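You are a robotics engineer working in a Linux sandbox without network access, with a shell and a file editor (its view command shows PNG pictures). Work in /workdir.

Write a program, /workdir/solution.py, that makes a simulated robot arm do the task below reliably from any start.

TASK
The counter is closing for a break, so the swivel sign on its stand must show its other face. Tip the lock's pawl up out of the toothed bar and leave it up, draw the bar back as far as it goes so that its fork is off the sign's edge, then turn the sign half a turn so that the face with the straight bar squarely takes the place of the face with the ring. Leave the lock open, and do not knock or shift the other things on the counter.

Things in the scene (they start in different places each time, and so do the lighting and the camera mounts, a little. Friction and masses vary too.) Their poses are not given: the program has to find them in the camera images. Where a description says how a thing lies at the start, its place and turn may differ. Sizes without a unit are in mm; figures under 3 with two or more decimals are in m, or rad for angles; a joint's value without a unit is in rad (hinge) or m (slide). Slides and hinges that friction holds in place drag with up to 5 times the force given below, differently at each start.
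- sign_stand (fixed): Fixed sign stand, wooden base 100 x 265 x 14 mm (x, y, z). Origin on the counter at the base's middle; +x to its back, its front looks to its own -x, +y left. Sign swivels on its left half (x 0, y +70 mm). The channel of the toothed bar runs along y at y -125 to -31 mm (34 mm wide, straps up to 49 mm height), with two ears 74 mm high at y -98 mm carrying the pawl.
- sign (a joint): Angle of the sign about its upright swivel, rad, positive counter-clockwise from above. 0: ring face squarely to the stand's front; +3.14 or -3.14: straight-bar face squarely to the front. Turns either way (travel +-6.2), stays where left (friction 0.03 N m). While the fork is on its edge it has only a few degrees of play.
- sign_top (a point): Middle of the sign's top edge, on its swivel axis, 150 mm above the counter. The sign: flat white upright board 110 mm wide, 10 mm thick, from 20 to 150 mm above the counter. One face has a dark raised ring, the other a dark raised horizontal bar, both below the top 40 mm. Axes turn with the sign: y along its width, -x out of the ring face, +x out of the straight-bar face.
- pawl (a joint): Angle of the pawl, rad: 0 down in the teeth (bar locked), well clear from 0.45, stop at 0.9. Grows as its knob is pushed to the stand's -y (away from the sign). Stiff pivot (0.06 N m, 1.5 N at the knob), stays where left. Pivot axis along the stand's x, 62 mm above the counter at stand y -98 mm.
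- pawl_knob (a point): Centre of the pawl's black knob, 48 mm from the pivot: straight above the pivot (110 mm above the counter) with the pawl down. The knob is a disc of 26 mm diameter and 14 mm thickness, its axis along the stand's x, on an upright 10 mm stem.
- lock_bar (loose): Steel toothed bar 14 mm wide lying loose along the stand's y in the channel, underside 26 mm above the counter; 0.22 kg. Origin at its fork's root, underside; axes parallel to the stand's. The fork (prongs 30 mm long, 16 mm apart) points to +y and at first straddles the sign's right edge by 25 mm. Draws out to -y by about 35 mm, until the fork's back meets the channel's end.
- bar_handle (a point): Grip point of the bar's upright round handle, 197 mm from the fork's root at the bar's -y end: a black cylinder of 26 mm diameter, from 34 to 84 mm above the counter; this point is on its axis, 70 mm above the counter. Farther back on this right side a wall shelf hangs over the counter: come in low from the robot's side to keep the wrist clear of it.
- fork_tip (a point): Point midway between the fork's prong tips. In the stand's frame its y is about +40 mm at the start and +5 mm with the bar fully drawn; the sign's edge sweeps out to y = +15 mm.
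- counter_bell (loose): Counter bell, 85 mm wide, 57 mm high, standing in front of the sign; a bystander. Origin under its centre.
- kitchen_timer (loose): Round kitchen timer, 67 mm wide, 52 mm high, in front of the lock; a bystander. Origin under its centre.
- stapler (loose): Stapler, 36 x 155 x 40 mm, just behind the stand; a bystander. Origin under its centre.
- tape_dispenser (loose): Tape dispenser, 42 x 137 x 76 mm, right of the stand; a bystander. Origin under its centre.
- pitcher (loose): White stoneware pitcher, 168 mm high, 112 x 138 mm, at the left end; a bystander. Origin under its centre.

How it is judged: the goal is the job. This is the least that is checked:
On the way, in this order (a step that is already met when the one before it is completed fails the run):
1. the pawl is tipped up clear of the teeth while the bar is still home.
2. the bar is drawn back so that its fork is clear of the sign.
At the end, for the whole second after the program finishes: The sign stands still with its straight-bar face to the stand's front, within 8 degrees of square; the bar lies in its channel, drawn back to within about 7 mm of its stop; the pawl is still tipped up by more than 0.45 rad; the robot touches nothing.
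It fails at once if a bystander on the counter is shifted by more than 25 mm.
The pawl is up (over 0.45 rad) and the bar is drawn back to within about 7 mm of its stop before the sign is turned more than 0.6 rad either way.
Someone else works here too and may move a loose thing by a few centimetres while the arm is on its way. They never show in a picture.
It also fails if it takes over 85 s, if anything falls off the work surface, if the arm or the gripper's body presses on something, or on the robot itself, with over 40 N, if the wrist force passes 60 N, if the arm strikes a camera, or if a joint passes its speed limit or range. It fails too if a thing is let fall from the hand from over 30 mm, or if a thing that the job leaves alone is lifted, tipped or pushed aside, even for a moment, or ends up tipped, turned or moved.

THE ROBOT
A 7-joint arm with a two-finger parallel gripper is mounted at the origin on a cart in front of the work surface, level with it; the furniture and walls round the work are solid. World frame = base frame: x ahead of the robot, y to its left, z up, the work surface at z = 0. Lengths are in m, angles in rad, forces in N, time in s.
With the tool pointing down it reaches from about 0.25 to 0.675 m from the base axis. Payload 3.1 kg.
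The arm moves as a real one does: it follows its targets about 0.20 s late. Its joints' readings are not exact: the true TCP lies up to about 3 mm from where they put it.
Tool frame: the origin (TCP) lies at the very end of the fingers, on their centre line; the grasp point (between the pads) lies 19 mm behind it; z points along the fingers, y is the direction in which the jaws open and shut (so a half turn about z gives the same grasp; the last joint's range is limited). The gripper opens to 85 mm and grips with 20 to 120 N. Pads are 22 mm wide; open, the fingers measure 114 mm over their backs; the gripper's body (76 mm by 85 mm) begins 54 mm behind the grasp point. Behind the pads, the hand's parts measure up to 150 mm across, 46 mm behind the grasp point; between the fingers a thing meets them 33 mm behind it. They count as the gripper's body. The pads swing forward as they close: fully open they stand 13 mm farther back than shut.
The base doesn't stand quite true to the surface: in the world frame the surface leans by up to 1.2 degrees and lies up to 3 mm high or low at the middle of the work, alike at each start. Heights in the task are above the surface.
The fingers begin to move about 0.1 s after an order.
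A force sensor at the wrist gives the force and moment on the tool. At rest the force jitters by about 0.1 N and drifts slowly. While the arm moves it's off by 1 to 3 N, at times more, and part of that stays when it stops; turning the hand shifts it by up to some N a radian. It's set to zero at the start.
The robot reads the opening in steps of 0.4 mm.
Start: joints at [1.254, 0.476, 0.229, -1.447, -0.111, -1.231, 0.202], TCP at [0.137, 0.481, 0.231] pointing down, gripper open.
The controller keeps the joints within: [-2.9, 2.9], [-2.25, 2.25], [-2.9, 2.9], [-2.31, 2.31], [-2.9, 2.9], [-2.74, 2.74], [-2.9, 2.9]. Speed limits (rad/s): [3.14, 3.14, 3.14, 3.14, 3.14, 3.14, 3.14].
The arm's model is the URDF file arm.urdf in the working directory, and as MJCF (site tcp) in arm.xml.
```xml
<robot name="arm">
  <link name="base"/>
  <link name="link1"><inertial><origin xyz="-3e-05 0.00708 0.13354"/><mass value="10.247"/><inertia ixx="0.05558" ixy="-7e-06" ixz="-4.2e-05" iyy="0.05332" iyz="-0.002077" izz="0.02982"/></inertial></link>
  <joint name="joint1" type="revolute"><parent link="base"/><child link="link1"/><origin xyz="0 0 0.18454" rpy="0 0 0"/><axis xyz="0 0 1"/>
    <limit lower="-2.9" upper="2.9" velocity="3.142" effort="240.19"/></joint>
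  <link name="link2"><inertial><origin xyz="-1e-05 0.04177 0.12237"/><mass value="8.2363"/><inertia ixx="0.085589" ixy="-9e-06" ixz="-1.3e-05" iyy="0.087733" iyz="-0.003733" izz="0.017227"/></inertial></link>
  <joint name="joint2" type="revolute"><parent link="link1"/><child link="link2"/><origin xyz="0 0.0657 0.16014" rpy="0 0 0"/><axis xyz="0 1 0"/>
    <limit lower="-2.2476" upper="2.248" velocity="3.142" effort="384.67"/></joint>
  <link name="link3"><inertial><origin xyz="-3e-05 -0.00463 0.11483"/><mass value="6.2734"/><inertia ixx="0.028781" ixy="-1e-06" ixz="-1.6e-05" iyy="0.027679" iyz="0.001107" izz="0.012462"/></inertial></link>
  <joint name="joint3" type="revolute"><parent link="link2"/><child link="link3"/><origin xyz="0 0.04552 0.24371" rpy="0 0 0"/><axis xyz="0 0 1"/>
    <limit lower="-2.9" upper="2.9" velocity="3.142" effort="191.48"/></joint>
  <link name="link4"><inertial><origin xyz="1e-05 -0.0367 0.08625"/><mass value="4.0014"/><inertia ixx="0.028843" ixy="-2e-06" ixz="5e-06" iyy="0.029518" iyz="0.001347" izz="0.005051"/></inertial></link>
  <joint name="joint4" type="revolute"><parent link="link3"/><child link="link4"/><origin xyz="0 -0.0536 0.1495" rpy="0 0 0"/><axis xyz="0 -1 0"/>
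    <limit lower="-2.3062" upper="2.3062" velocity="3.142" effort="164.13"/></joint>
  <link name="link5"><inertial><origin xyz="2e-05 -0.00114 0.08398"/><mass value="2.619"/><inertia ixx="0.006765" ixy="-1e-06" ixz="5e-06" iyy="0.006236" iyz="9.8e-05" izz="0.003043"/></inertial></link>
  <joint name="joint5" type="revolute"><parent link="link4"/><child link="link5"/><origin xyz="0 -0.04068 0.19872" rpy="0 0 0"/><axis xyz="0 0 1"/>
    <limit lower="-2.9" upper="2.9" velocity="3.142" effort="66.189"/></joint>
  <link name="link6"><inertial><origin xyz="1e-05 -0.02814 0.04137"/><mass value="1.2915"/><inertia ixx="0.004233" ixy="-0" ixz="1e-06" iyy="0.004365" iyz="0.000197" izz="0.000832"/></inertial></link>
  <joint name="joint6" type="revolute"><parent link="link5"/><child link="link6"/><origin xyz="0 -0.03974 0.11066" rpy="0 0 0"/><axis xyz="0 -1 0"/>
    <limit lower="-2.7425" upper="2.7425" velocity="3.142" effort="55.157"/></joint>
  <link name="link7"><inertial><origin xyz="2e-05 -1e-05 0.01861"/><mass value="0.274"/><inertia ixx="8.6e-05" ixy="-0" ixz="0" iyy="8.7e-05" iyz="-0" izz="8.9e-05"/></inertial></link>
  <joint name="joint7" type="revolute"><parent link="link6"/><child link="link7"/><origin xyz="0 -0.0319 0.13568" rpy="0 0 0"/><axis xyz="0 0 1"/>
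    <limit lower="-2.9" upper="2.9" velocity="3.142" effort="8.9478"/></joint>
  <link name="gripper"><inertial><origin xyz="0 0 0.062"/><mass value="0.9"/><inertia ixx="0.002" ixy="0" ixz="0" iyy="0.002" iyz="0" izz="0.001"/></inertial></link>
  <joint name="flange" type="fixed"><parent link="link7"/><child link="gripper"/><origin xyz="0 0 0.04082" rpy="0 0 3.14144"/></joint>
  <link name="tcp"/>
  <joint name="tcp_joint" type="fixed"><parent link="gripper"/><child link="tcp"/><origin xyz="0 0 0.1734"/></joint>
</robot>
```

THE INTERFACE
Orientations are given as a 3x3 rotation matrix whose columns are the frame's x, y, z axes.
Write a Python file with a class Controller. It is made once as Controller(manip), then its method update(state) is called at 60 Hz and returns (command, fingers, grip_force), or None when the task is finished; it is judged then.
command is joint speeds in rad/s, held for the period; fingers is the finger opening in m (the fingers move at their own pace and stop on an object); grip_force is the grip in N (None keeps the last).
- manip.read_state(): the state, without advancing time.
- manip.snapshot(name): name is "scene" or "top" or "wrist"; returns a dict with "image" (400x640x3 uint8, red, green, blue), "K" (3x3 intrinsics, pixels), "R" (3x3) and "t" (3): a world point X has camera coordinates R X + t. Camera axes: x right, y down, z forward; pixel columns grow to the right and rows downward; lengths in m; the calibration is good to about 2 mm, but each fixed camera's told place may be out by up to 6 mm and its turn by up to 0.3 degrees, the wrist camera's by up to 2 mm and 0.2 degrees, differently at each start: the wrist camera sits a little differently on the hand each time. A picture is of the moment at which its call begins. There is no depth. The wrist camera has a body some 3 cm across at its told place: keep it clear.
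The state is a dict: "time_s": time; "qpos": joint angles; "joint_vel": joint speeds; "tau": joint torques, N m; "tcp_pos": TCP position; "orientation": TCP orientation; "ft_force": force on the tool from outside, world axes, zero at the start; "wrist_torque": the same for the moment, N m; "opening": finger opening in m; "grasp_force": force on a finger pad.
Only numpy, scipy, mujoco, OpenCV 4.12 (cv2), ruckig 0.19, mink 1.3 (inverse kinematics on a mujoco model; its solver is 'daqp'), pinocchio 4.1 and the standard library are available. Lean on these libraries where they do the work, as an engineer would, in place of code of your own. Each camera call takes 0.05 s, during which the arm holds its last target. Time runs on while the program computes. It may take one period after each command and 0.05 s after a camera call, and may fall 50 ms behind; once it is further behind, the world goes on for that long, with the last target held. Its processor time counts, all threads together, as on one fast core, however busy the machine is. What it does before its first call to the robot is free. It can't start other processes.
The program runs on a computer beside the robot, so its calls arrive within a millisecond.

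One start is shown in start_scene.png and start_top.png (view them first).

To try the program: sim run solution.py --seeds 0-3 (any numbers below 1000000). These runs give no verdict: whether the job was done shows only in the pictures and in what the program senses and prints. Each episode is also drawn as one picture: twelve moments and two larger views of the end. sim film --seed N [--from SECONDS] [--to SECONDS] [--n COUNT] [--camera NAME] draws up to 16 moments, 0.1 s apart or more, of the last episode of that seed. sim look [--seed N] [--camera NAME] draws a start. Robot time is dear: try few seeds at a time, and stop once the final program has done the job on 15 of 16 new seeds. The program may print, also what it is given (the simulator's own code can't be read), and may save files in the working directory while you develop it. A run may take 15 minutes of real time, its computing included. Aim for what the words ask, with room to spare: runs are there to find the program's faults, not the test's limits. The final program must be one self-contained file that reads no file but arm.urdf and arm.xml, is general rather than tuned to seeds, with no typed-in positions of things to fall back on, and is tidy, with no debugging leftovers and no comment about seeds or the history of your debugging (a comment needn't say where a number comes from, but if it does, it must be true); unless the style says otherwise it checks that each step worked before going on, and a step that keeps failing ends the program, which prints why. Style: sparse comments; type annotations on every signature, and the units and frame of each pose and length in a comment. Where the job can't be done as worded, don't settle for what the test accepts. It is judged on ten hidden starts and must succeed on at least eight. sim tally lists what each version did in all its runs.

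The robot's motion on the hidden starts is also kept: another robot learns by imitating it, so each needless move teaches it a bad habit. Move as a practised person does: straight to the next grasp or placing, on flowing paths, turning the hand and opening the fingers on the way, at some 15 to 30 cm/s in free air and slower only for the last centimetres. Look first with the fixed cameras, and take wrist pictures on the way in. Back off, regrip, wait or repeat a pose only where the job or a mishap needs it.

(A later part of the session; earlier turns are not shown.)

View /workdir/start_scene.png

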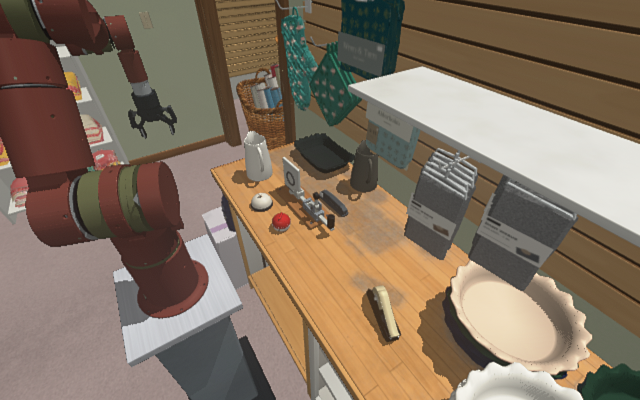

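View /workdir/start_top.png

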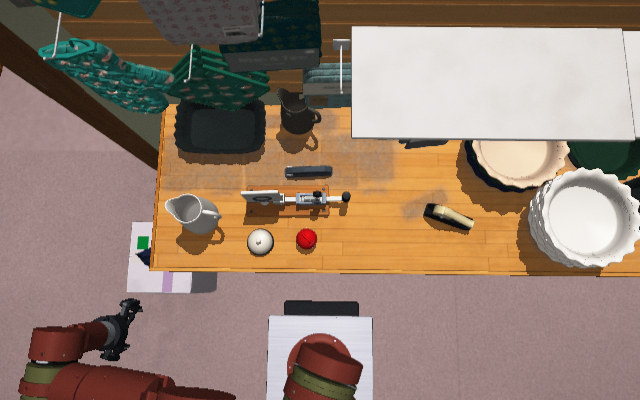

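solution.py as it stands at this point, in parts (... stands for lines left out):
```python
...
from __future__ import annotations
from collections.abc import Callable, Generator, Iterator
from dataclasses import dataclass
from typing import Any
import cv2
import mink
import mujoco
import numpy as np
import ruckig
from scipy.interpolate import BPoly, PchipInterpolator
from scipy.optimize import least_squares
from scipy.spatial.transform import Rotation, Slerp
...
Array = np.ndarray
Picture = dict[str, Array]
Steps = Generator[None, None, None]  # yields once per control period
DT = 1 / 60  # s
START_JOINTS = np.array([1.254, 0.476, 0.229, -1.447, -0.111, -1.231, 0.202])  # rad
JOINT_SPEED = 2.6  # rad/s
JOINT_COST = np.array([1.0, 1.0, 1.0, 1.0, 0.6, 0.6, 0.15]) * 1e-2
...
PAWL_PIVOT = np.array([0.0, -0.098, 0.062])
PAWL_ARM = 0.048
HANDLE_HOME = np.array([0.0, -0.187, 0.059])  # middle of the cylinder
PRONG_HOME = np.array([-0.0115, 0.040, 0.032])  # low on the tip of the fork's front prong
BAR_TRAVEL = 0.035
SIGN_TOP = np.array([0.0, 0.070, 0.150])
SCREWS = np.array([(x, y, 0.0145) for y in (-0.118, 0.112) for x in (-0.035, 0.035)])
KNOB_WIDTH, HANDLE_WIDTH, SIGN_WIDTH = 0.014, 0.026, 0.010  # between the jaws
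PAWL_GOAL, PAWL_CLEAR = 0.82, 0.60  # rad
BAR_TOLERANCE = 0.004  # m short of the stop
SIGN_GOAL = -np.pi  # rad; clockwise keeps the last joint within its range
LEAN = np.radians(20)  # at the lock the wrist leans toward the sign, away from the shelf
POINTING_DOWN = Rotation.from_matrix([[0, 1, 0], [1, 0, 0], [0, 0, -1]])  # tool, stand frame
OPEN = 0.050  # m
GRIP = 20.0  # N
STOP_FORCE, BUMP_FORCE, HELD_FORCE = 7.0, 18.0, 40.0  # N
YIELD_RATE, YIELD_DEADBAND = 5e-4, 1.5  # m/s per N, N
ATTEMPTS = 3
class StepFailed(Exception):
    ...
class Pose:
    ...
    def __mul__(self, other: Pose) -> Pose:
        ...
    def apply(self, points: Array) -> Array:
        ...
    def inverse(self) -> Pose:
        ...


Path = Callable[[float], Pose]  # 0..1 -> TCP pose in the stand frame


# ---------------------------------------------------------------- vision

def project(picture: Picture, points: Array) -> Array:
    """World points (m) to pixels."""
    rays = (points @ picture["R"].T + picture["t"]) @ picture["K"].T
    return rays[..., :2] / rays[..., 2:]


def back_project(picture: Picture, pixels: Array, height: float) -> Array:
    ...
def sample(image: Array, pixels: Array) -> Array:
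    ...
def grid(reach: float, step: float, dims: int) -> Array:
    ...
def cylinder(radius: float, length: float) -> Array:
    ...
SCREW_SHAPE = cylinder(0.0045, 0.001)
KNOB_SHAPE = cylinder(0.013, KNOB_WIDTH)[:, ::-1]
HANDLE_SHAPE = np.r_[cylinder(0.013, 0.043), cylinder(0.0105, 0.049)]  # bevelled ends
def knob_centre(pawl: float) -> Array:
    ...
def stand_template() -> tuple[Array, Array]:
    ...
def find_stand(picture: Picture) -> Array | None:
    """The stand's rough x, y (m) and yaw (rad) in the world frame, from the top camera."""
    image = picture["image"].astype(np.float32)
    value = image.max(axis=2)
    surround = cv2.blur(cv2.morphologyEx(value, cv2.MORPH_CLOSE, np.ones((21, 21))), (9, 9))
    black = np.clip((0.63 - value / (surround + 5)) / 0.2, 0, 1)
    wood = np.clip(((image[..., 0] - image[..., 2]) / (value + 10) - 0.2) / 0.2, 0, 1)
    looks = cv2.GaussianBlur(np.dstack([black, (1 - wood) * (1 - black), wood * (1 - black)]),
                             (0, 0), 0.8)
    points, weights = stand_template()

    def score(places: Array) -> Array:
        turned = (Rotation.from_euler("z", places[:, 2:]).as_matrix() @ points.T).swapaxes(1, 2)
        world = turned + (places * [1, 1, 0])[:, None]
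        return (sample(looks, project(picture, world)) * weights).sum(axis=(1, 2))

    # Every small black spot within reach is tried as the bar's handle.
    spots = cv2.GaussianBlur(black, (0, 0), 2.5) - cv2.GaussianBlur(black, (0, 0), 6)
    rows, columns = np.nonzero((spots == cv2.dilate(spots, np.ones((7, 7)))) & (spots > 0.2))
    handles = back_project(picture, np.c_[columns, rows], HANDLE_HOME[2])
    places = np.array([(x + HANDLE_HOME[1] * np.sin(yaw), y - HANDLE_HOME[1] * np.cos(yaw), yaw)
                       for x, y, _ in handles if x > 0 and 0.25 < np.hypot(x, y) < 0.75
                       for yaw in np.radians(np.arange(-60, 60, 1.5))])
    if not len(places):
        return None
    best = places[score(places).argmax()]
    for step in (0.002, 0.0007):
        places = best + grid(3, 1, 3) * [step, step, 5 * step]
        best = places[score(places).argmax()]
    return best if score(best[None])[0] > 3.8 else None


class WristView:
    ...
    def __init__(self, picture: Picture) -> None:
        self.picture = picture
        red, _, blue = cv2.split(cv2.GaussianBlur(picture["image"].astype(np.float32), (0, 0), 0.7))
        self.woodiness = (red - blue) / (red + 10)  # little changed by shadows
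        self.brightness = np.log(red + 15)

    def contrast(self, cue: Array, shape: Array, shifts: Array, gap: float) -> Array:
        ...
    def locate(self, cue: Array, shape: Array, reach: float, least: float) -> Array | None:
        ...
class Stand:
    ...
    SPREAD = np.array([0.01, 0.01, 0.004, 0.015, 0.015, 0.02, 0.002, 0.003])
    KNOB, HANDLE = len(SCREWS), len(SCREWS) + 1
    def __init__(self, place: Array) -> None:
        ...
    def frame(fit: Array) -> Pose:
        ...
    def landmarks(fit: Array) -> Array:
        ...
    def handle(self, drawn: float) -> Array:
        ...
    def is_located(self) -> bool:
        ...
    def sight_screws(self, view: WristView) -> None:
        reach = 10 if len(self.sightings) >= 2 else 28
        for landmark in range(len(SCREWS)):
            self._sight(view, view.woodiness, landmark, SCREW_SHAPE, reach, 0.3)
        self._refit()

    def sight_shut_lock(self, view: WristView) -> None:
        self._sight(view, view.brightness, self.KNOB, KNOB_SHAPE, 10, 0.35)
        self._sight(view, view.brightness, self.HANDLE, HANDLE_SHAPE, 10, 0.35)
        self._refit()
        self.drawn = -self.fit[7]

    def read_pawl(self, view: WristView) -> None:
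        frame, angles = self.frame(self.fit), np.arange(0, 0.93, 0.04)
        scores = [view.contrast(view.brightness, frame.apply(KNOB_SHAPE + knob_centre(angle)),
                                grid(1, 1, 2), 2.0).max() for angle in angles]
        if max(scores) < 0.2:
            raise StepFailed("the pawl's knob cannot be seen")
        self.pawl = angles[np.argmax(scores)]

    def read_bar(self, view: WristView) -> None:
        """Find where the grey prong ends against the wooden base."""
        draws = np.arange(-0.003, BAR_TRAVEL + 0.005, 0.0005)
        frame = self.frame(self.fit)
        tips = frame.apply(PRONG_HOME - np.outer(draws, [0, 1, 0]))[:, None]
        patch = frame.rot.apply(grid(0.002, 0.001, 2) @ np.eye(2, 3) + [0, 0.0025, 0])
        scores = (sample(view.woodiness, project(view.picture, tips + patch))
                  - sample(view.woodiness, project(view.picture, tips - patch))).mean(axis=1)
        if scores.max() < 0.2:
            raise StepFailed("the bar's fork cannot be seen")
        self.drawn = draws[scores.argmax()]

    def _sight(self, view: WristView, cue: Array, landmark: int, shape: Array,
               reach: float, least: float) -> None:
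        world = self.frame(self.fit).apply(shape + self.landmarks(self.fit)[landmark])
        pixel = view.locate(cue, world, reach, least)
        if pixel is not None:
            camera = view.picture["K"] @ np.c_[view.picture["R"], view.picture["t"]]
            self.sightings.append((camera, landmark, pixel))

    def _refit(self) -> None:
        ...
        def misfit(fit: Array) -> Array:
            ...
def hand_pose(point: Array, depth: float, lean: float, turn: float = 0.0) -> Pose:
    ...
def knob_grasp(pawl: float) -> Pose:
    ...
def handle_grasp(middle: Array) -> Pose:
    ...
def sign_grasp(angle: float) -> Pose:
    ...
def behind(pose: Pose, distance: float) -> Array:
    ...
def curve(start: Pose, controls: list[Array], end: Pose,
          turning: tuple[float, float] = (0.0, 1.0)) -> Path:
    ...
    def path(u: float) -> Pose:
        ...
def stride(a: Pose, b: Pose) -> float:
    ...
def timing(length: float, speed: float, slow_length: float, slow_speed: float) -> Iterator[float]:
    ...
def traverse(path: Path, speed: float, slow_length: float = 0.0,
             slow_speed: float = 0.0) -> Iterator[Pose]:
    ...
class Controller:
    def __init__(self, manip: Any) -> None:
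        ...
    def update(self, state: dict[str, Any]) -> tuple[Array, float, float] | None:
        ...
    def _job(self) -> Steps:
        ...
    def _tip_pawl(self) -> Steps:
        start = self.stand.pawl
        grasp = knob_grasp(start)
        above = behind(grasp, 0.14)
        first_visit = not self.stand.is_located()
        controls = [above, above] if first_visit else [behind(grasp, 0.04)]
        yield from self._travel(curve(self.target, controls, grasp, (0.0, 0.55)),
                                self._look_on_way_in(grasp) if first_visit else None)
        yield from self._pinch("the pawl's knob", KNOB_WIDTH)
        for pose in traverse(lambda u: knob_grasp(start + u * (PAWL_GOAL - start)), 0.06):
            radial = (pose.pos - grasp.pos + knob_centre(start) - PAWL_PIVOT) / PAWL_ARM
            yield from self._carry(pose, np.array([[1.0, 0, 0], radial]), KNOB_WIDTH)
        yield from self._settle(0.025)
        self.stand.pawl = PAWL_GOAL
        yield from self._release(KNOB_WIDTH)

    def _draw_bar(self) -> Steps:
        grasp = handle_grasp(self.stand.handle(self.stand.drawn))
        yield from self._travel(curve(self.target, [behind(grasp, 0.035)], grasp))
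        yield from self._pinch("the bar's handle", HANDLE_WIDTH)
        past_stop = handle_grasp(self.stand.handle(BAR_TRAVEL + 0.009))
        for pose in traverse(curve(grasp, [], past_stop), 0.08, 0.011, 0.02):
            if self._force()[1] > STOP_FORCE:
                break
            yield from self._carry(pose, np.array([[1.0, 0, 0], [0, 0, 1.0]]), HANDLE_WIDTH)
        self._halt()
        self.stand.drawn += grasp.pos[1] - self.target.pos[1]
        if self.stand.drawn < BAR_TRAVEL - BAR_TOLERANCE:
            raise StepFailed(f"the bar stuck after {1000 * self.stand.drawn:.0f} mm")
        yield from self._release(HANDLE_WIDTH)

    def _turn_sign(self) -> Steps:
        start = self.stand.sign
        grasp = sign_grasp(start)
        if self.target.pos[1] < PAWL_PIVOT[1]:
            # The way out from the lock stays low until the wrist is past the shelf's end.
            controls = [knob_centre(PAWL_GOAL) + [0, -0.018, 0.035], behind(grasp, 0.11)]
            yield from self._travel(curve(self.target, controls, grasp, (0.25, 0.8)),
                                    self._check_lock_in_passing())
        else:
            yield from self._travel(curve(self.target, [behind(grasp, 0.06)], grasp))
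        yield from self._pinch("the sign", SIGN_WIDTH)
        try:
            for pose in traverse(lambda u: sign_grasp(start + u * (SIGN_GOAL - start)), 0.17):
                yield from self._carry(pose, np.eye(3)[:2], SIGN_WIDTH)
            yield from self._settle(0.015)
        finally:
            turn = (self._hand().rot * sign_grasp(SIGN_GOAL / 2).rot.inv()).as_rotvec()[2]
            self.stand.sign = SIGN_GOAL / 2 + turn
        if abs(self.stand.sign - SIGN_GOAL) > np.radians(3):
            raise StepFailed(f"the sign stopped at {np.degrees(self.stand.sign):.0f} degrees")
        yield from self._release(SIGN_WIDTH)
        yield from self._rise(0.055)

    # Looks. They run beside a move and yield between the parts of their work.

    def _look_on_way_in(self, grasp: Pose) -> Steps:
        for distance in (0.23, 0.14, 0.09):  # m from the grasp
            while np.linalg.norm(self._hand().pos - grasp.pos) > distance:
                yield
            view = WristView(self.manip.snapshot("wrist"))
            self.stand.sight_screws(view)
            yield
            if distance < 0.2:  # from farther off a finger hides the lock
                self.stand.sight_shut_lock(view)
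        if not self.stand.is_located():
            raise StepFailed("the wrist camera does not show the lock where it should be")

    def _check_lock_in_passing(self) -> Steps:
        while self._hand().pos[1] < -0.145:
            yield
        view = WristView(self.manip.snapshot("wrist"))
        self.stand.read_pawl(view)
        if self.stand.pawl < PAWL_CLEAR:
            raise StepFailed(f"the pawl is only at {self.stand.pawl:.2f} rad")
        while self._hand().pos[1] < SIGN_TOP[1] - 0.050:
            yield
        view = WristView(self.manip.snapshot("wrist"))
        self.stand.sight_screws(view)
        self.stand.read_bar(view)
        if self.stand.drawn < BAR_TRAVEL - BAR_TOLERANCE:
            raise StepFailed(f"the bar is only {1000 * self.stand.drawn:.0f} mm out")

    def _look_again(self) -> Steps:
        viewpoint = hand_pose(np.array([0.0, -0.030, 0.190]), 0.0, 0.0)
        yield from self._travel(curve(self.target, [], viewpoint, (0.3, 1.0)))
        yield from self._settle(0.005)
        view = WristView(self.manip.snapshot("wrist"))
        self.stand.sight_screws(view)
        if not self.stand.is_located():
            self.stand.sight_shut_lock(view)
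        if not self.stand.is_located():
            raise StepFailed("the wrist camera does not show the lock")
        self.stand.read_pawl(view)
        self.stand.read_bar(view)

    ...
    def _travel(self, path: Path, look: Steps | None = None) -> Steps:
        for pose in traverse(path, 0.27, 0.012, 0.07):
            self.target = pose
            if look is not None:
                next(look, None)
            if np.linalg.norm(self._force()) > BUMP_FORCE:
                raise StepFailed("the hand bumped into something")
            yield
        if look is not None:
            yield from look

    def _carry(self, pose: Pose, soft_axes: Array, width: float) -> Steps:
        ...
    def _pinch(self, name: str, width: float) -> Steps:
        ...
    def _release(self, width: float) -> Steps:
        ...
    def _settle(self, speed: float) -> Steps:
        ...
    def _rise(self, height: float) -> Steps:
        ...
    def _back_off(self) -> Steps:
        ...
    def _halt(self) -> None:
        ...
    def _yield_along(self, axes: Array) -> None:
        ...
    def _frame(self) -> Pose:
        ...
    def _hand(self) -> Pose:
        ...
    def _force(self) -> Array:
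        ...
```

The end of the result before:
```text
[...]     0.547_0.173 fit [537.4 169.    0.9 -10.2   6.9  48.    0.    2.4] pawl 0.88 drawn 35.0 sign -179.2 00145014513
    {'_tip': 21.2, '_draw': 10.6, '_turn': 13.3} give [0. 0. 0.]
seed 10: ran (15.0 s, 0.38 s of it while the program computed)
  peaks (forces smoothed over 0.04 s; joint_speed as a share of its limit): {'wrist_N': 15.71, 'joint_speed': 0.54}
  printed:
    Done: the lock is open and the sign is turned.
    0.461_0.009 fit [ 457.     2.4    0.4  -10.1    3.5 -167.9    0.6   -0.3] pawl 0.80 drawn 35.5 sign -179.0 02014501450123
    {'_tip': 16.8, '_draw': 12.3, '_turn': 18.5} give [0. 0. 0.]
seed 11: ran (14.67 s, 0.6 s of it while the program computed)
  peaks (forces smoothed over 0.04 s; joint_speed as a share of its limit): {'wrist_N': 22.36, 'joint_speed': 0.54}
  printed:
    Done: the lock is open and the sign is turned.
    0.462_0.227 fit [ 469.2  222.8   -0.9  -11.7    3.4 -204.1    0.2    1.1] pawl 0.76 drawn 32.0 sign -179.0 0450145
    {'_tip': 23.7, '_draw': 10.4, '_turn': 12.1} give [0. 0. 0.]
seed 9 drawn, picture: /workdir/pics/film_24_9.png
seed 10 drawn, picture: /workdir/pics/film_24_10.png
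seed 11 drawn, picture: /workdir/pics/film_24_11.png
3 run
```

```bash
cd /workdir; cat > v9.py <<'E'
from solution import *
import pickle,sys
np.set_printoptions(precision=2,suppress=True,linewidth=170)
rows=[]
for tag in sys.argv[1:]:
    d=pickle.load(open(f'data/run_{tag}.pkl','rb'));s=Stand(np.zeros(3));s.fit=d['log'][-1]['fit'];fr=s.frame(s.fit);ims=[]
    L=d['log'];print(tag,[(round(a['st']['time_s'],2),round(b['st']['time_s']-a['st']['time_s'],2),int(a['cpu']*1e3)) for a,b in zip(L,L[1:]) if b['st']['time_s']-a['st']['time_s']>.02])
    for n,p in d['pics'][1:7]:
        v=WristView(p);im=p['image'][...,::-1].copy();o=[]
        for i in range(6):
            sh=fr.apply([SCREW_SHAPE]*4+[KNOB_SHAPE,HANDLE_SHAPE])[0] if 0 else fr.apply(([SCREW_SHAPE]*4+[KNOB_SHAPE,HANDLE_SHAPE])[i]+s.landmarks(s.fit)[i])
            uv=project(p,sh.mean(0))
            if not(8<uv[0]<632 and 8<uv[1]<392):continue
            g=grid(10,1,2);c=v.contrast(v.woodiness if i<4 else v.brightness,sh,g,2.);o.append(f'{i}:{c.max():.2f}{g[c.argmax()]}')
            cv2.circle(im,tuple(uv.round().astype(int)),1,(0,255,0),-1)
        print('  ',*o);ims.append(im[:,230:560])
    rows.append(np.hstack(ims))
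cv2.imwrite('pics/fit.png',np.vstack(rows))
E
python v9.py 0.547_0.173 0.461_0.009 0.462_0.227
```

View /workdir/pics/fit.png

```text
0.547_0.173 [(0.0, 0.51, 1047), (2.39, 0.07, 28), (2.84, 0.07, 87), (3.09, 0.07, 42), (8.38, 0.07, 21), (9.09, 0.07, 53)]
   0:0.36[1. 0.] 1:0.26[1. 0.] 2:0.35[2. 1.] 4:0.11[1. 1.] 5:0.16[-4. 10.]
   0:0.34[0. 1.] 1:0.41[0. 0.] 4:0.47[0. 0.] 5:0.70[0. 0.]
   0:0.37[0. 0.] 1:0.43[-1.  0.] 4:0.42[0. 0.] 5:0.66[0. 0.]
   0:0.28[-1.  0.] 1:0.22[-1. -1.] 4:0.05[  0. -10.] 5:0.06[ 1. 10.]
   0:0.13[ 2. -1.] 1:0.40[ 0. -2.] 2:0.24[1. 0.] 3:0.41[0. 0.]
   2:0.26[-1. -3.] 3:0.40[-1. -3.]
0.461_0.009 [(0.0, 0.45, 915), (2.58, 0.07, 132), (3.03, 0.07, 91), (3.28, 0.07, 15), (8.5, 0.07, 24), (9.22, 0.07, 29)]
   0:0.47[0. 0.] 1:0.29[ 1. -1.] 2:0.48[0. 0.] 3:0.28[ 0. -1.] 4:0.05[-10.  -3.] 5:0.60[ 1. -1.]
   0:0.48[0. 1.] 1:0.46[0. 0.] 4:0.78[1. 0.] 5:1.24[0. 0.]
   0:0.49[0. 1.] 1:0.48[-1.  0.] 4:0.72[1. 0.] 5:1.13[0. 0.]
   0:0.48[0. 1.] 1:0.27[-1.  0.] 4:0.07[-1.  9.] 5:0.15[-1.  9.]
   0:0.39[1. 0.] 1:0.48[ 0. -1.] 2:0.49[0. 0.] 3:0.47[-1.  0.]
   2:0.46[-7.  2.] 3:0.46[-6.  2.]
0.462_0.227 [(0.0, 0.67, 1427), (2.13, 0.07, 21), (2.6, 0.07, 45), (2.87, 0.07, 31), (8.15, 0.07, 24), (8.87, 0.07, 19)]
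   0:0.18[2. 0.] 1:0.11[6. 6.] 4:0.54[5. 1.] 5:0.05[10. -4.]
   0:0.36[1. 1.] 1:0.20[1. 1.] 4:0.61[3. 1.] 5:0.99[1. 1.]
   0:0.46[0. 0.] 1:0.49[-1.  0.] 4:0.69[-1. -1.] 5:0.97[ 0. -1.]
   0:0.34[-3. -3.] 1:0.20[-2. -3.] 4:0.07[-5.  7.] 5:0.14[-1. 10.]
   0:0.08[ 0. -4.] 1:0.28[ 0. -4.] 2:0.24[ 1. -6.] 3:0.24[ 1. -6.]
   2:0.50[0. 4.] 3:0.51[0. 4.]
```

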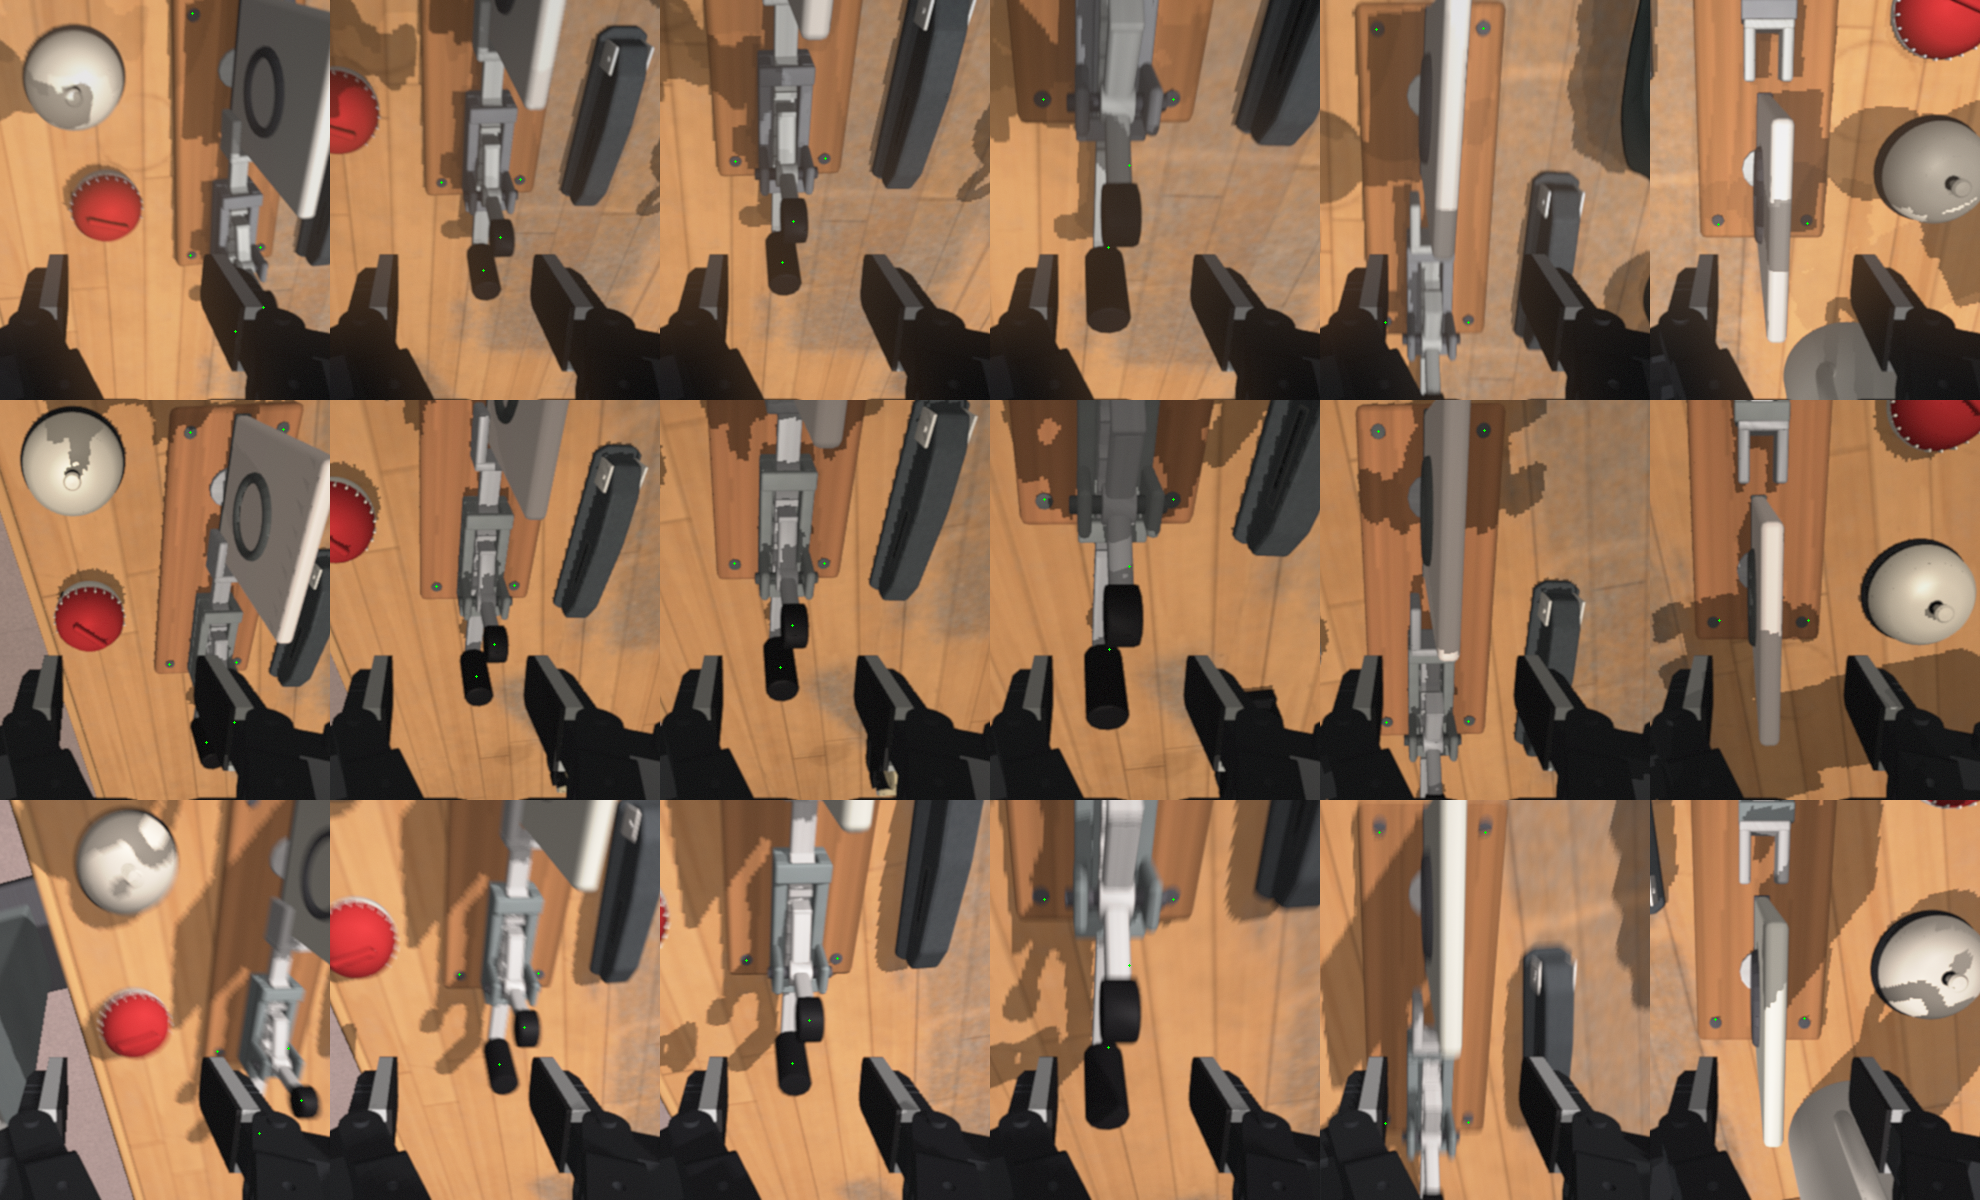

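```bash
cd /workdir; cat > v10.py <<'E'
from solution import *
import pickle,glob,time
np.set_printoptions(precision=2,suppress=True,linewidth=200)
for gap in(2,3,4):
  T=[];F=[]
  for f in sorted(glob.glob('data/run*')):
    d=pickle.load(open(f,'rb'));s=Stand(np.zeros(3));s.fit=d['log'][-1]['fit'];fr=s.frame(s.fit)
    for n,p in d['pics'][1:6]:
        if n!='wrist':continue
        v=WristView(p)
        for i in range(4):
            sh=fr.apply(SCREW_SHAPE+SCREWS[i]);uv=project(p,sh.mean(0))
            if not(8<uv[0]<632 and 8<uv[1]<392):continue
            g=grid(28,1,2);c=v.contrast(v.woodiness,sh,g,gap);near=np.abs(g).max(1)<=7;far=np.abs(g).max(1)>10
            T.append(c[near].max());F.append(c[far].max())
  print(gap,np.sort(T)[:45],'\n false',np.sort(F)[-14:])
p=d['pics'][0][1]
for i in range(3):
    t=time.process_time();w=time.time();find_stand(p);print(time.process_time()-t,time.time()-w)
E
python v10.py; OPENBLAS_NUM_THREADS=1 python v10.py | tail -3
```

```text
2 [0.08 0.11 0.13 0.13 0.13 0.18 0.2  0.2  0.22 0.22 0.22 0.23 0.24 0.24 0.24 0.26 0.26 0.26 0.27 0.27 0.28 0.28 0.28 0.28 0.29 0.32 0.34 0.34 0.34 0.35 0.36 0.36 0.36 0.37 0.38 0.38 0.38 0.39 0.39
 0.39 0.39 0.39 0.4  0.4  0.4 ] 
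 false [0.15 0.15 0.15 0.15 0.16 0.16 0.16 0.16 0.16 0.16 0.16 0.17 0.17 0.17]
3 [0.11 0.14 0.16 0.16 0.22 0.23 0.24 0.25 0.26 0.27 0.27 0.28 0.29 0.3  0.3  0.3  0.3  0.31 0.32 0.32 0.32 0.34 0.35 0.35 0.37 0.37 0.38 0.39 0.4  0.4  0.4  0.41 0.41 0.41 0.41 0.42 0.42 0.42 0.42
 0.42 0.43 0.43 0.43 0.44 0.45] 
 false [0.18 0.19 0.19 0.19 0.19 0.2  0.2  0.2  0.21 0.22 0.22 0.22 0.26 0.26]
4 [0.13 0.16 0.17 0.18 0.26 0.27 0.27 0.28 0.29 0.29 0.3  0.31 0.31 0.31 0.31 0.32 0.32 0.32 0.33 0.33 0.34 0.36 0.36 0.38 0.39 0.4  0.4  0.41 0.41 0.42 0.42 0.42 0.42 0.42 0.42 0.42 0.42 0.43 0.43
 0.43 0.44 0.44 0.45 0.45 0.45] 
 false [0.21 0.21 0.21 0.22 0.22 0.22 0.23 0.23 0.24 0.24 0.25 0.27 0.29 0.32]
0.42445073499999975 0.424466609954834
0.08728117500000021 0.08733296394348145
0.07557775199999961 0.07560491561889648
0.09141228600000018 0.0914161205291748
0.08935571799999975 0.08935952186584473
0.08629337800000014 0.08633995056152344
```

```bash
cd /workdir; python - <<'E'
s=open('solution.py').read()
def rep(a,b):
    global s
    assert s.count(a)==1,a
    s=s.replace(a,b)
rep('''    rays = (points @ picture["R"].T + picture["t"]) @ picture["K"].T
    return rays[..., :2] / rays[..., 2:]
''','''    pixels = cv2.perspectiveTransform(points.reshape(1, -1, 3), camera_matrix(picture))
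    return pixels.reshape(*points.shape[:-1], 2)
''')
rep('''def project(''','''def camera_matrix(picture: Picture) -> Array:
    return picture["K"] @ np.c_[picture["R"], picture["t"]]


def project(''')
rep('''            camera = view.picture["K"] @ np.c_[view.picture["R"], view.picture["t"]]
            self.sightings.append((camera, landmark, pixel))''','''            self.sightings.append((camera_matrix(view.picture), landmark, pixel))''')
rep("SCREW_SHAPE, reach, 0.3)","SCREW_SHAPE, reach, 0.2)")
rep("KNOB_SHAPE, 10, 0.35)","KNOB_SHAPE, 10, 0.25)")
rep("HANDLE_SHAPE, 10, 0.35)","HANDLE_SHAPE, 10, 0.3)")
rep("reach = 10 if len(self.sightings) >= 2 else 28","reach = 12 if len(self.sightings) >= 2 else 28")
rep("(0.23, 0.14, 0.09)","(0.23, 0.14, 0.08)")
rep('''        while self._hand().pos[1] < SIGN_TOP[1] - 0.050:
''','''        while self._hand().pos[1] < SIGN_TOP[1] - 0.025:  # slowing down, so little blur
''')
rep('''        view = WristView(self.manip.snapshot("wrist"))
        self.stand.read_pawl(view)
        if''','''        view = WristView(self.manip.snapshot("wrist"))
        self.stand.sight_screws(view)
        yield
        self.stand.read_pawl(view)
        if''')
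rep('''        self.stand.sight_screws(view)
        self.stand.read_bar(view)
        if self''','''        self.stand.sight_screws(view)
        yield
        self.stand.read_bar(view)
        if self''')
open('solution.py','w').write(s)
E
cat > v11.py <<'E'
from solution import *
import pickle,glob,time,cProfile
np.set_printoptions(precision=1,suppress=True,linewidth=200)
for f in sorted(glob.glob('data/run*')):
    d=pickle.load(open(f,'rb'));P=[p for n,p in d['pics']];t=time.process_time();s=Stand(find_stand(P[0]));t=time.process_time()-t
    for k in range(1,6):
        v=WristView(P[k]);s.sight_screws(v)
        if k in(2,3):s.sight_shut_lock(v)
        if k==4:s.read_pawl(v)
    try:s.read_bar(v)
    except Exception as e:print(e)
    print(f,round(t,2),s.fit*1e3,round(s.pawl,2),round(s.drawn*1e3,1),''.join(str(x[1]) for x in s.sightings))
E
python v11.py; cat solution.py dbg_tail.py > dbg.py; sim run dbg.py --seeds 11; sim run dbg.py --seeds 100;  sim run dbg.py --seeds 129
```

```text
data/run_0.461_0.009.pkl 0.05 [ 456.9    2.4    0.4  -11.5    5.3 -168.     0.5   -0.1] 0.8 35.5 012301450145010123
data/run_0.462_0.227.pkl 0.06 [ 469.3  226.     2.5  -14.1    6.7 -209.7    0.8    1.6] 0.88 34.0 045014501123
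data/run_0.515_0.144.pkl 0.06 [514.8 132.2   0.  -10.    8.7 103.8   0.3   0.4] 0.8 36.0 012301450145010123
data/run_0.533_0.142.pkl 0.05 [530.3 144.   -0.7 -10.    8.8 -18.8   0.1  -0.2] 0.4 21.0 01014501450101
data/run_0.547_0.173.pkl 0.05 [537.3 169.1   0.9  -9.9   9.2  46.4   0.4   2.2] 0.88 35.0 010145014501123
data/run_0.560_0.104.pkl 0.05 [ 553.2  100.7   -0.4  -12.2    9.4 -213.     0.2    1. ] 0.76 35.0 001450145010123
data/run_0.573_0.138.pkl 0.05 [ 565.8  133.7    0.5  -11.4    9.1 -188.2    0.1    1.4] 0.76 34.5 001450145010123
seed 11: ran (14.07 s)
  peaks (forces smoothed over 0.04 s; joint_speed as a share of its limit): {'wrist_N': 23.59, 'joint_speed': 0.54}
  printed:
    Done: the lock is open and the sign is turned.
    0.462_0.227 fit [ 469.   225.7    2.   -16.     3.6 -207.1    0.7    1.6] pawl 0.80 drawn 34.0 sign -179.1 04501450123
    {'_tip': 25.0, '_draw': 10.3, '_turn': 14.7} give [0. 0. 0.]
seed 11 drawn, picture: /workdir/pics/film_25_11.png
1 run
seed 100: ran (18.47 s, 1.23 s of it while the program computed)
  peaks (forces smoothed over 0.04 s; joint_speed as a share of its limit): {'wrist_N': 20.73, 'joint_speed': 0.54}
  printed:
    Attempt 1 failed: the bar's fork cannot be seen.
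    Done: the lock is open and the sign is turned.
    0.510_0.222 fit [ 512.4  230.6    2.4  -21.6    5.6 -201.6   -0.7    1.8] pawl 0.72 drawn 38.0 sign -179.2 0045014512301
    {'_tip': 22.2, '_draw': 10.5, '_turn': 21.1} give [0. 0. 0.]
seed 100 drawn, picture: /workdir/pics/film_26_100.png
1 run
seed 129: ran (15.09 s, 0.51 s of it while the program computed)
  peaks (forces smoothed over 0.04 s; joint_speed as a share of its limit): {'wrist_N': 21.24, 'joint_speed': 0.54}
  printed:
    Done: the lock is open and the sign is turned.
    0.579_0.155 fit [578.  150.9  -1.7 -11.5   9.5  83.3   0.2   1.2] pawl 0.72 drawn 35.0 sign -179.2 0120145014501123
    {'_tip': 22.1, '_draw': 10.5, '_turn': 16.3} give [0. 0. 0.]
seed 129 drawn, picture: /workdir/pics/film_27_129.png
1 run
```

```bash
cd /workdir; python v9.py 0.510_0.222 0.579_0.155 0.462_0.227
```

View /workdir/pics/fit.png

```text
0.510_0.222 [(0.0, 1.29, 1813), (2.89, 0.07, 33), (3.34, 0.07, 25), (3.66, 0.07, 17), (8.89, 0.07, 20), (9.72, 0.07, 23), (11.99, 0.07, 27)]
   0:0.22[2. 2.] 1:0.06[10. 10.] 4:0.35[-3.  0.] 5:0.08[-1.  0.]
   0:0.26[2. 2.] 1:0.18[0. 1.] 4:0.35[1. 1.] 5:0.58[0. 0.]
   0:0.32[1. 0.] 1:0.40[-2.  0.] 4:0.33[-2.  0.] 5:0.59[ 0. -2.]
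   0:0.19[-1. -1.] 1:0.13[-3. -1.] 4:0.04[-3. -8.] 5:0.09[-10.   9.]
   0:0.07[ 5. -4.] 1:0.21[-2. -5.] 2:0.23[1. 0.] 3:0.25[-1.  0.]
   0:0.32[1. 0.] 1:0.40[-2.  0.] 4:0.09[-7.  9.] 5:0.11[  0. -10.]
0.579_0.155 [(0.0, 0.53, 1169), (2.54, 0.07, 139), (2.99, 0.07, 169), (3.29, 0.07, 94), (8.54, 0.07, 16), (9.38, 0.07, 26)]
   0:0.38[0. 0.] 1:0.22[0. 0.] 2:0.33[0. 0.] 4:0.24[-1.  0.] 5:0.05[-10.  10.]
   0:0.38[0. 1.] 1:0.37[0. 0.] 4:0.55[0. 0.] 5:0.71[0. 0.]
   0:0.38[0. 1.] 1:0.41[-1.  0.] 4:0.49[0. 0.] 5:0.64[0. 0.]
   0:0.36[0. 0.] 1:0.26[0. 0.] 4:0.05[ 1. -3.] 5:0.08[-1. 10.]
   0:0.08[ 3. -9.] 1:0.41[ 1. -1.] 2:0.31[0. 0.] 3:0.41[0. 0.]
   2:0.26[-5.  2.] 3:0.40[-5.  2.]
0.462_0.227 [(0.0, 0.07, 74), (1.53, 0.07, 16), (2.0, 0.07, 38), (2.3, 0.07, 23), (7.55, 0.07, 17), (8.38, 0.07, 28)]
   0:0.17[2. 0.] 1:0.11[4. 5.] 4:0.48[4. 1.] 5:0.06[10. -4.]
   0:0.36[2. 2.] 1:0.19[1. 1.] 4:0.52[3. 1.] 5:0.91[0. 0.]
   0:0.46[1. 1.] 1:0.49[-1.  1.] 4:0.54[0. 0.] 5:0.87[ 0. -2.]
   0:0.33[ 0. -1.] 1:0.19[-2.  0.] 4:0.06[-3. 10.] 5:0.14[ 0. 10.]
   0:0.15[ 7. -4.] 1:0.30[ 0. -4.] 2:0.34[1. 0.] 3:0.32[-1.  0.]
   2:0.50[-1. -1.] 3:0.50[ 0. -1.]
```

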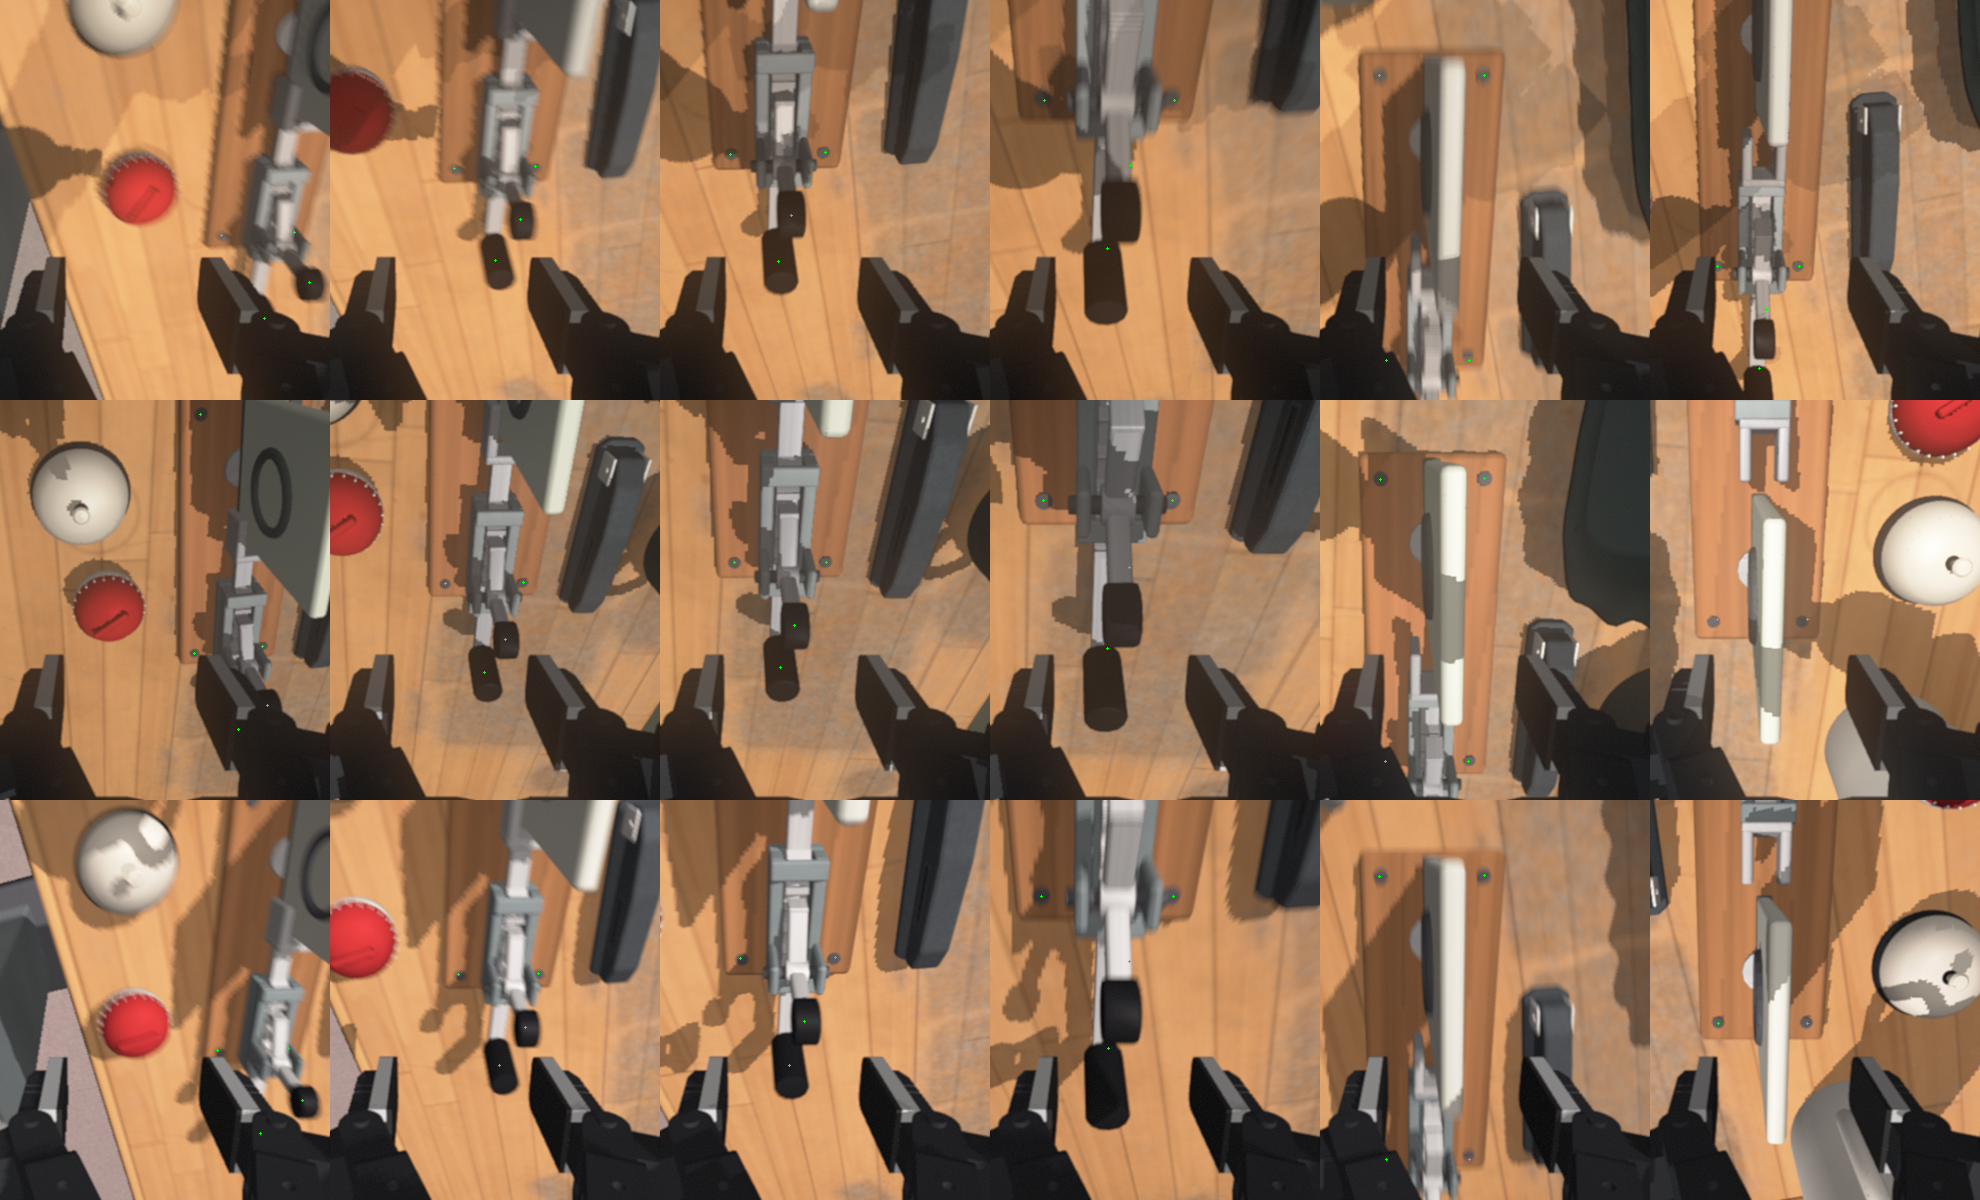

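```bash
cd /workdir; python - <<'E'
s=open('solution.py').read()
def rep(a,b):
    global s
    assert s.count(a)==1,a
    s=s.replace(a,b)
rep('''        red, _, blue = cv2.split(cv2.GaussianBlur(picture["image"].astype(np.float32), (0, 0), 0.7))
''','''        image = cv2.GaussianBlur(picture["image"].astype(np.float32), (0, 0), 0.7)
        # Glare lifts every pixel by a share of its surroundings; the black fingers show how much.
        small = image[::8, ::8]
        glow = cv2.GaussianBlur(small, (0, 0), 6) + 1
        glare = 0.8 * np.percentile(small[..., 0] / glow[..., 0], 2) * glow
        red, _, blue = cv2.split(np.maximum(image - cv2.resize(glare, image.shape[1::-1]), 0))
''')
a=s.index('    def read_pawl(');b=s.index('    def read_bar(')
s=s[:a]+'''    def read_pawl(self, view: WristView) -> None:
        """Try the knob's outline at each angle, allowing 2 mm of error across the view."""
        frame, angles = self.frame(self.fit), np.arange(0, 0.93, 0.04)
        depth = camera_matrix(view.picture)[2] @ np.r_[frame.apply(knob_centre(self.pawl)), 1]
        shifts = grid(0.002, 0.0005, 2) * view.picture["K"][0, 0] / depth
        scores = [view.contrast(view.brightness, frame.apply(KNOB_SHAPE + knob_centre(angle)),
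                                shifts, 2.0).max() for angle in angles]
        if max(scores) < 0.15:
            raise StepFailed("the pawl's knob cannot be seen")
        self.pawl = angles[np.argmax(scores)]

'''+s[b:]
rep("if scores.max() < 0.2:","if scores.max() < 0.15:")
rep('''    places = np.array([(x + HANDLE_HOME[1] * np.sin(yaw), y - HANDLE_HOME[1] * np.cos(yaw), yaw)
                       for x, y, _ in handles if x > 0 and 0.25 < np.hypot(x, y) < 0.75
                       for yaw in np.radians(np.arange(-60, 60, 1.5))])
    if not len(places):
        return None
    best = places[score(places).argmax()]
    for step in (0.002, 0.0007):
        places = best + grid(3, 1, 3) * [step, step, 5 * step]
        best = places[score(places).argmax()]
''','''    yaws = np.radians(np.arange(-60, 60, 1.5))
    about_handle = np.c_[HANDLE_HOME[1] * np.sin(yaws), -HANDLE_HOME[1] * np.cos(yaws), yaws]
    candidates = [best_of(about_handle + [x, y, 0])
                  for x, y, _ in handles if x > 0 and 0.25 < np.hypot(x, y) < 0.75]
    if not candidates:
        return None
    best = best_of(np.array(candidates))
    for step in (0.002, 0.0007):
        best = best_of(best + grid(3, 1, 3) * [step, step, 5 * step])
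''')
rep('''    # Every small black''','''    def best_of(places: Array) -> Array:
        return places[score(places).argmax()]

    # Every small black''')
a=s.index('    def _look_on_way_in(');b=s.index('    def _look_again(')
s=s[:a]+'''    def _view_near(self, grasp: Pose, distance: float) -> Generator[None, None, WristView]:
        """A wrist picture, taken once the TCP is within distance (m) of grasp (stand frame)."""
        for _ in range(round(6.0 / DT)):
            if np.linalg.norm(self._hand().pos - grasp.pos) < distance:
                return WristView(self.manip.snapshot("wrist"))
            yield
        raise StepFailed("the hand did not get where it was sent")

    def _locate_lock(self, grasp: Pose) -> Steps:
        for distance in (0.23, 0.14, 0.07):  # m
            view = yield from self._view_near(grasp, distance)
            self.stand.sight_screws(view)
            yield
            if distance < 0.2:  # from farther off a finger hides the lock
                self.stand.sight_shut_lock(view)
        if not self.stand.is_located():
            raise StepFailed("the wrist camera does not show the lock where it should be")

    def _check_pawl(self, grasp: Pose) -> Steps:
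        self.stand.read_pawl((yield from self._view_near(grasp, 0.010)))
        if self.stand.pawl < PAWL_CLEAR:
            raise StepFailed(f"the pawl is only at {self.stand.pawl:.2f} rad")

    def _check_bar(self, grasp: Pose) -> Steps:
        view = yield from self._view_near(grasp, 0.020)
        self.stand.sight_screws(view)
        yield
        self.stand.read_bar(view)
        if self.stand.drawn < BAR_TRAVEL - BAR_TOLERANCE:
            raise StepFailed(f"the bar is only {1000 * self.stand.drawn:.0f} mm out")

'''+s[b:]
rep("self._look_on_way_in(grasp)","self._locate_lock(grasp)")
rep("self._check_lock_in_passing()","self._check_bar(grasp)")
rep('''        yield from self._travel(curve(self.target, [behind(grasp, 0.035)], grasp))
''','''        yield from self._travel(curve(self.target, [behind(grasp, 0.035)], grasp),
                                self._check_pawl(grasp))
''')
rep('''        if look is not None:
            yield from look
''','''        if look is not None:
            yield from look
''')
open('solution.py','w').write(s)
E
sed -i 's/for gap in(2,3,4)/for gap in(2,)/' v10.py; python v10.py; python v11.py;  cat solution.py dbg_tail.py > dbg.py; sim run dbg.py --seeds 100; sim run dbg.py --seeds 6-7
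```

```text
2 [0.14 0.16 0.16 0.17 0.18 0.19 0.2  0.22 0.22 0.23 0.24 0.25 0.26 0.27 0.29 0.3  0.31 0.32 0.33 0.33 0.34 0.35 0.35 0.35 0.35 0.36 0.37 0.37 0.38 0.38 0.39 0.39 0.4  0.4  0.41 0.42 0.43 0.45 0.46
 0.46 0.46 0.46 0.47 0.49 0.49] 
 false [0.21 0.21 0.23 0.23 0.32 0.36 0.37 0.42 0.46 0.46 0.47 0.48 0.49 0.49]
0.0896953250000001 0.08969402313232422
0.07988269800000003 0.07995414733886719
0.08176135800000006 0.08176898956298828
data/run_0.461_0.009.pkl 0.08 [ 457.     2.4    0.5  -13.     3.5 -167.9    1.     0.5] 0.92 35.5 012301450145010123
seed 100: ran (14.18 s)
  peaks (forces smoothed over 0.04 s; joint_speed as a share of its limit): {'wrist_N': 19.67, 'joint_speed': 0.54}
  printed:
    Done: the lock is open and the sign is turned.
    0.510_0.222 fit [ 512.5  229.2    1.   -18.2   -0.5 -202.6   -0.3    1.5] pawl 0.92 drawn 37.0 sign -179.2 00145014523
    {'_tip': 20.5, '_draw': 9.7, '_turn': 13.5} give [0. 0. 0.]
seed 100 drawn, picture: /workdir/pics/film_28_100.png
1 run
seed 6: ran (15.67 s, 1.24 s of it while the program computed)
  peaks (forces smoothed over 0.04 s; joint_speed as a share of its limit): {'wrist_N': 24.35, 'joint_speed': 0.54}
  printed:
    Done: the lock is open and the sign is turned.
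    0.487_0.116 fit [485.  115.5   1.1 -11.1   8.5 -93.9   0.9   0.8] pawl 0.84 drawn 35.0 sign -179.1 0120145014523
    {'_tip': 25.6, '_draw': 11.2, '_turn': 14.8} give [0. 0. 0.]
seed 7: ran (15.29 s, 0.71 s of it while the program computed)
  peaks (forces smoothed over 0.04 s; joint_speed as a share of its limit): {'wrist_N': 21.15, 'joint_speed': 0.54}
  printed:
    Done: the lock is open and the sign is turned.
    0.550_0.115 fit [ 545.3  111.6   -0.2  -10.8    8.6 -143.1    0.5    1.2] pawl 0.80 drawn 35.5 sign -179.2 010145014523
    {'_tip': 21.8, '_draw': 10.2, '_turn': 15.3} give [0. 0. 0.]
seed 6 drawn, picture: /workdir/pics/film_30_6.png
seed 7 drawn, picture: /workdir/pics/film_30_7.png
2 run
Traceback (most recent call last):
  File "/workdir/v11.py", line 9, in <module>
    if k==4:s.read_pawl(v)
            ~~~~~~~~~~~^^^
  File "/workdir/solution.py", line 273, in read_pawl
    raise StepFailed("the pawl's knob cannot be seen")
solution.StepFailed: the pawl's knob cannot be seen
```

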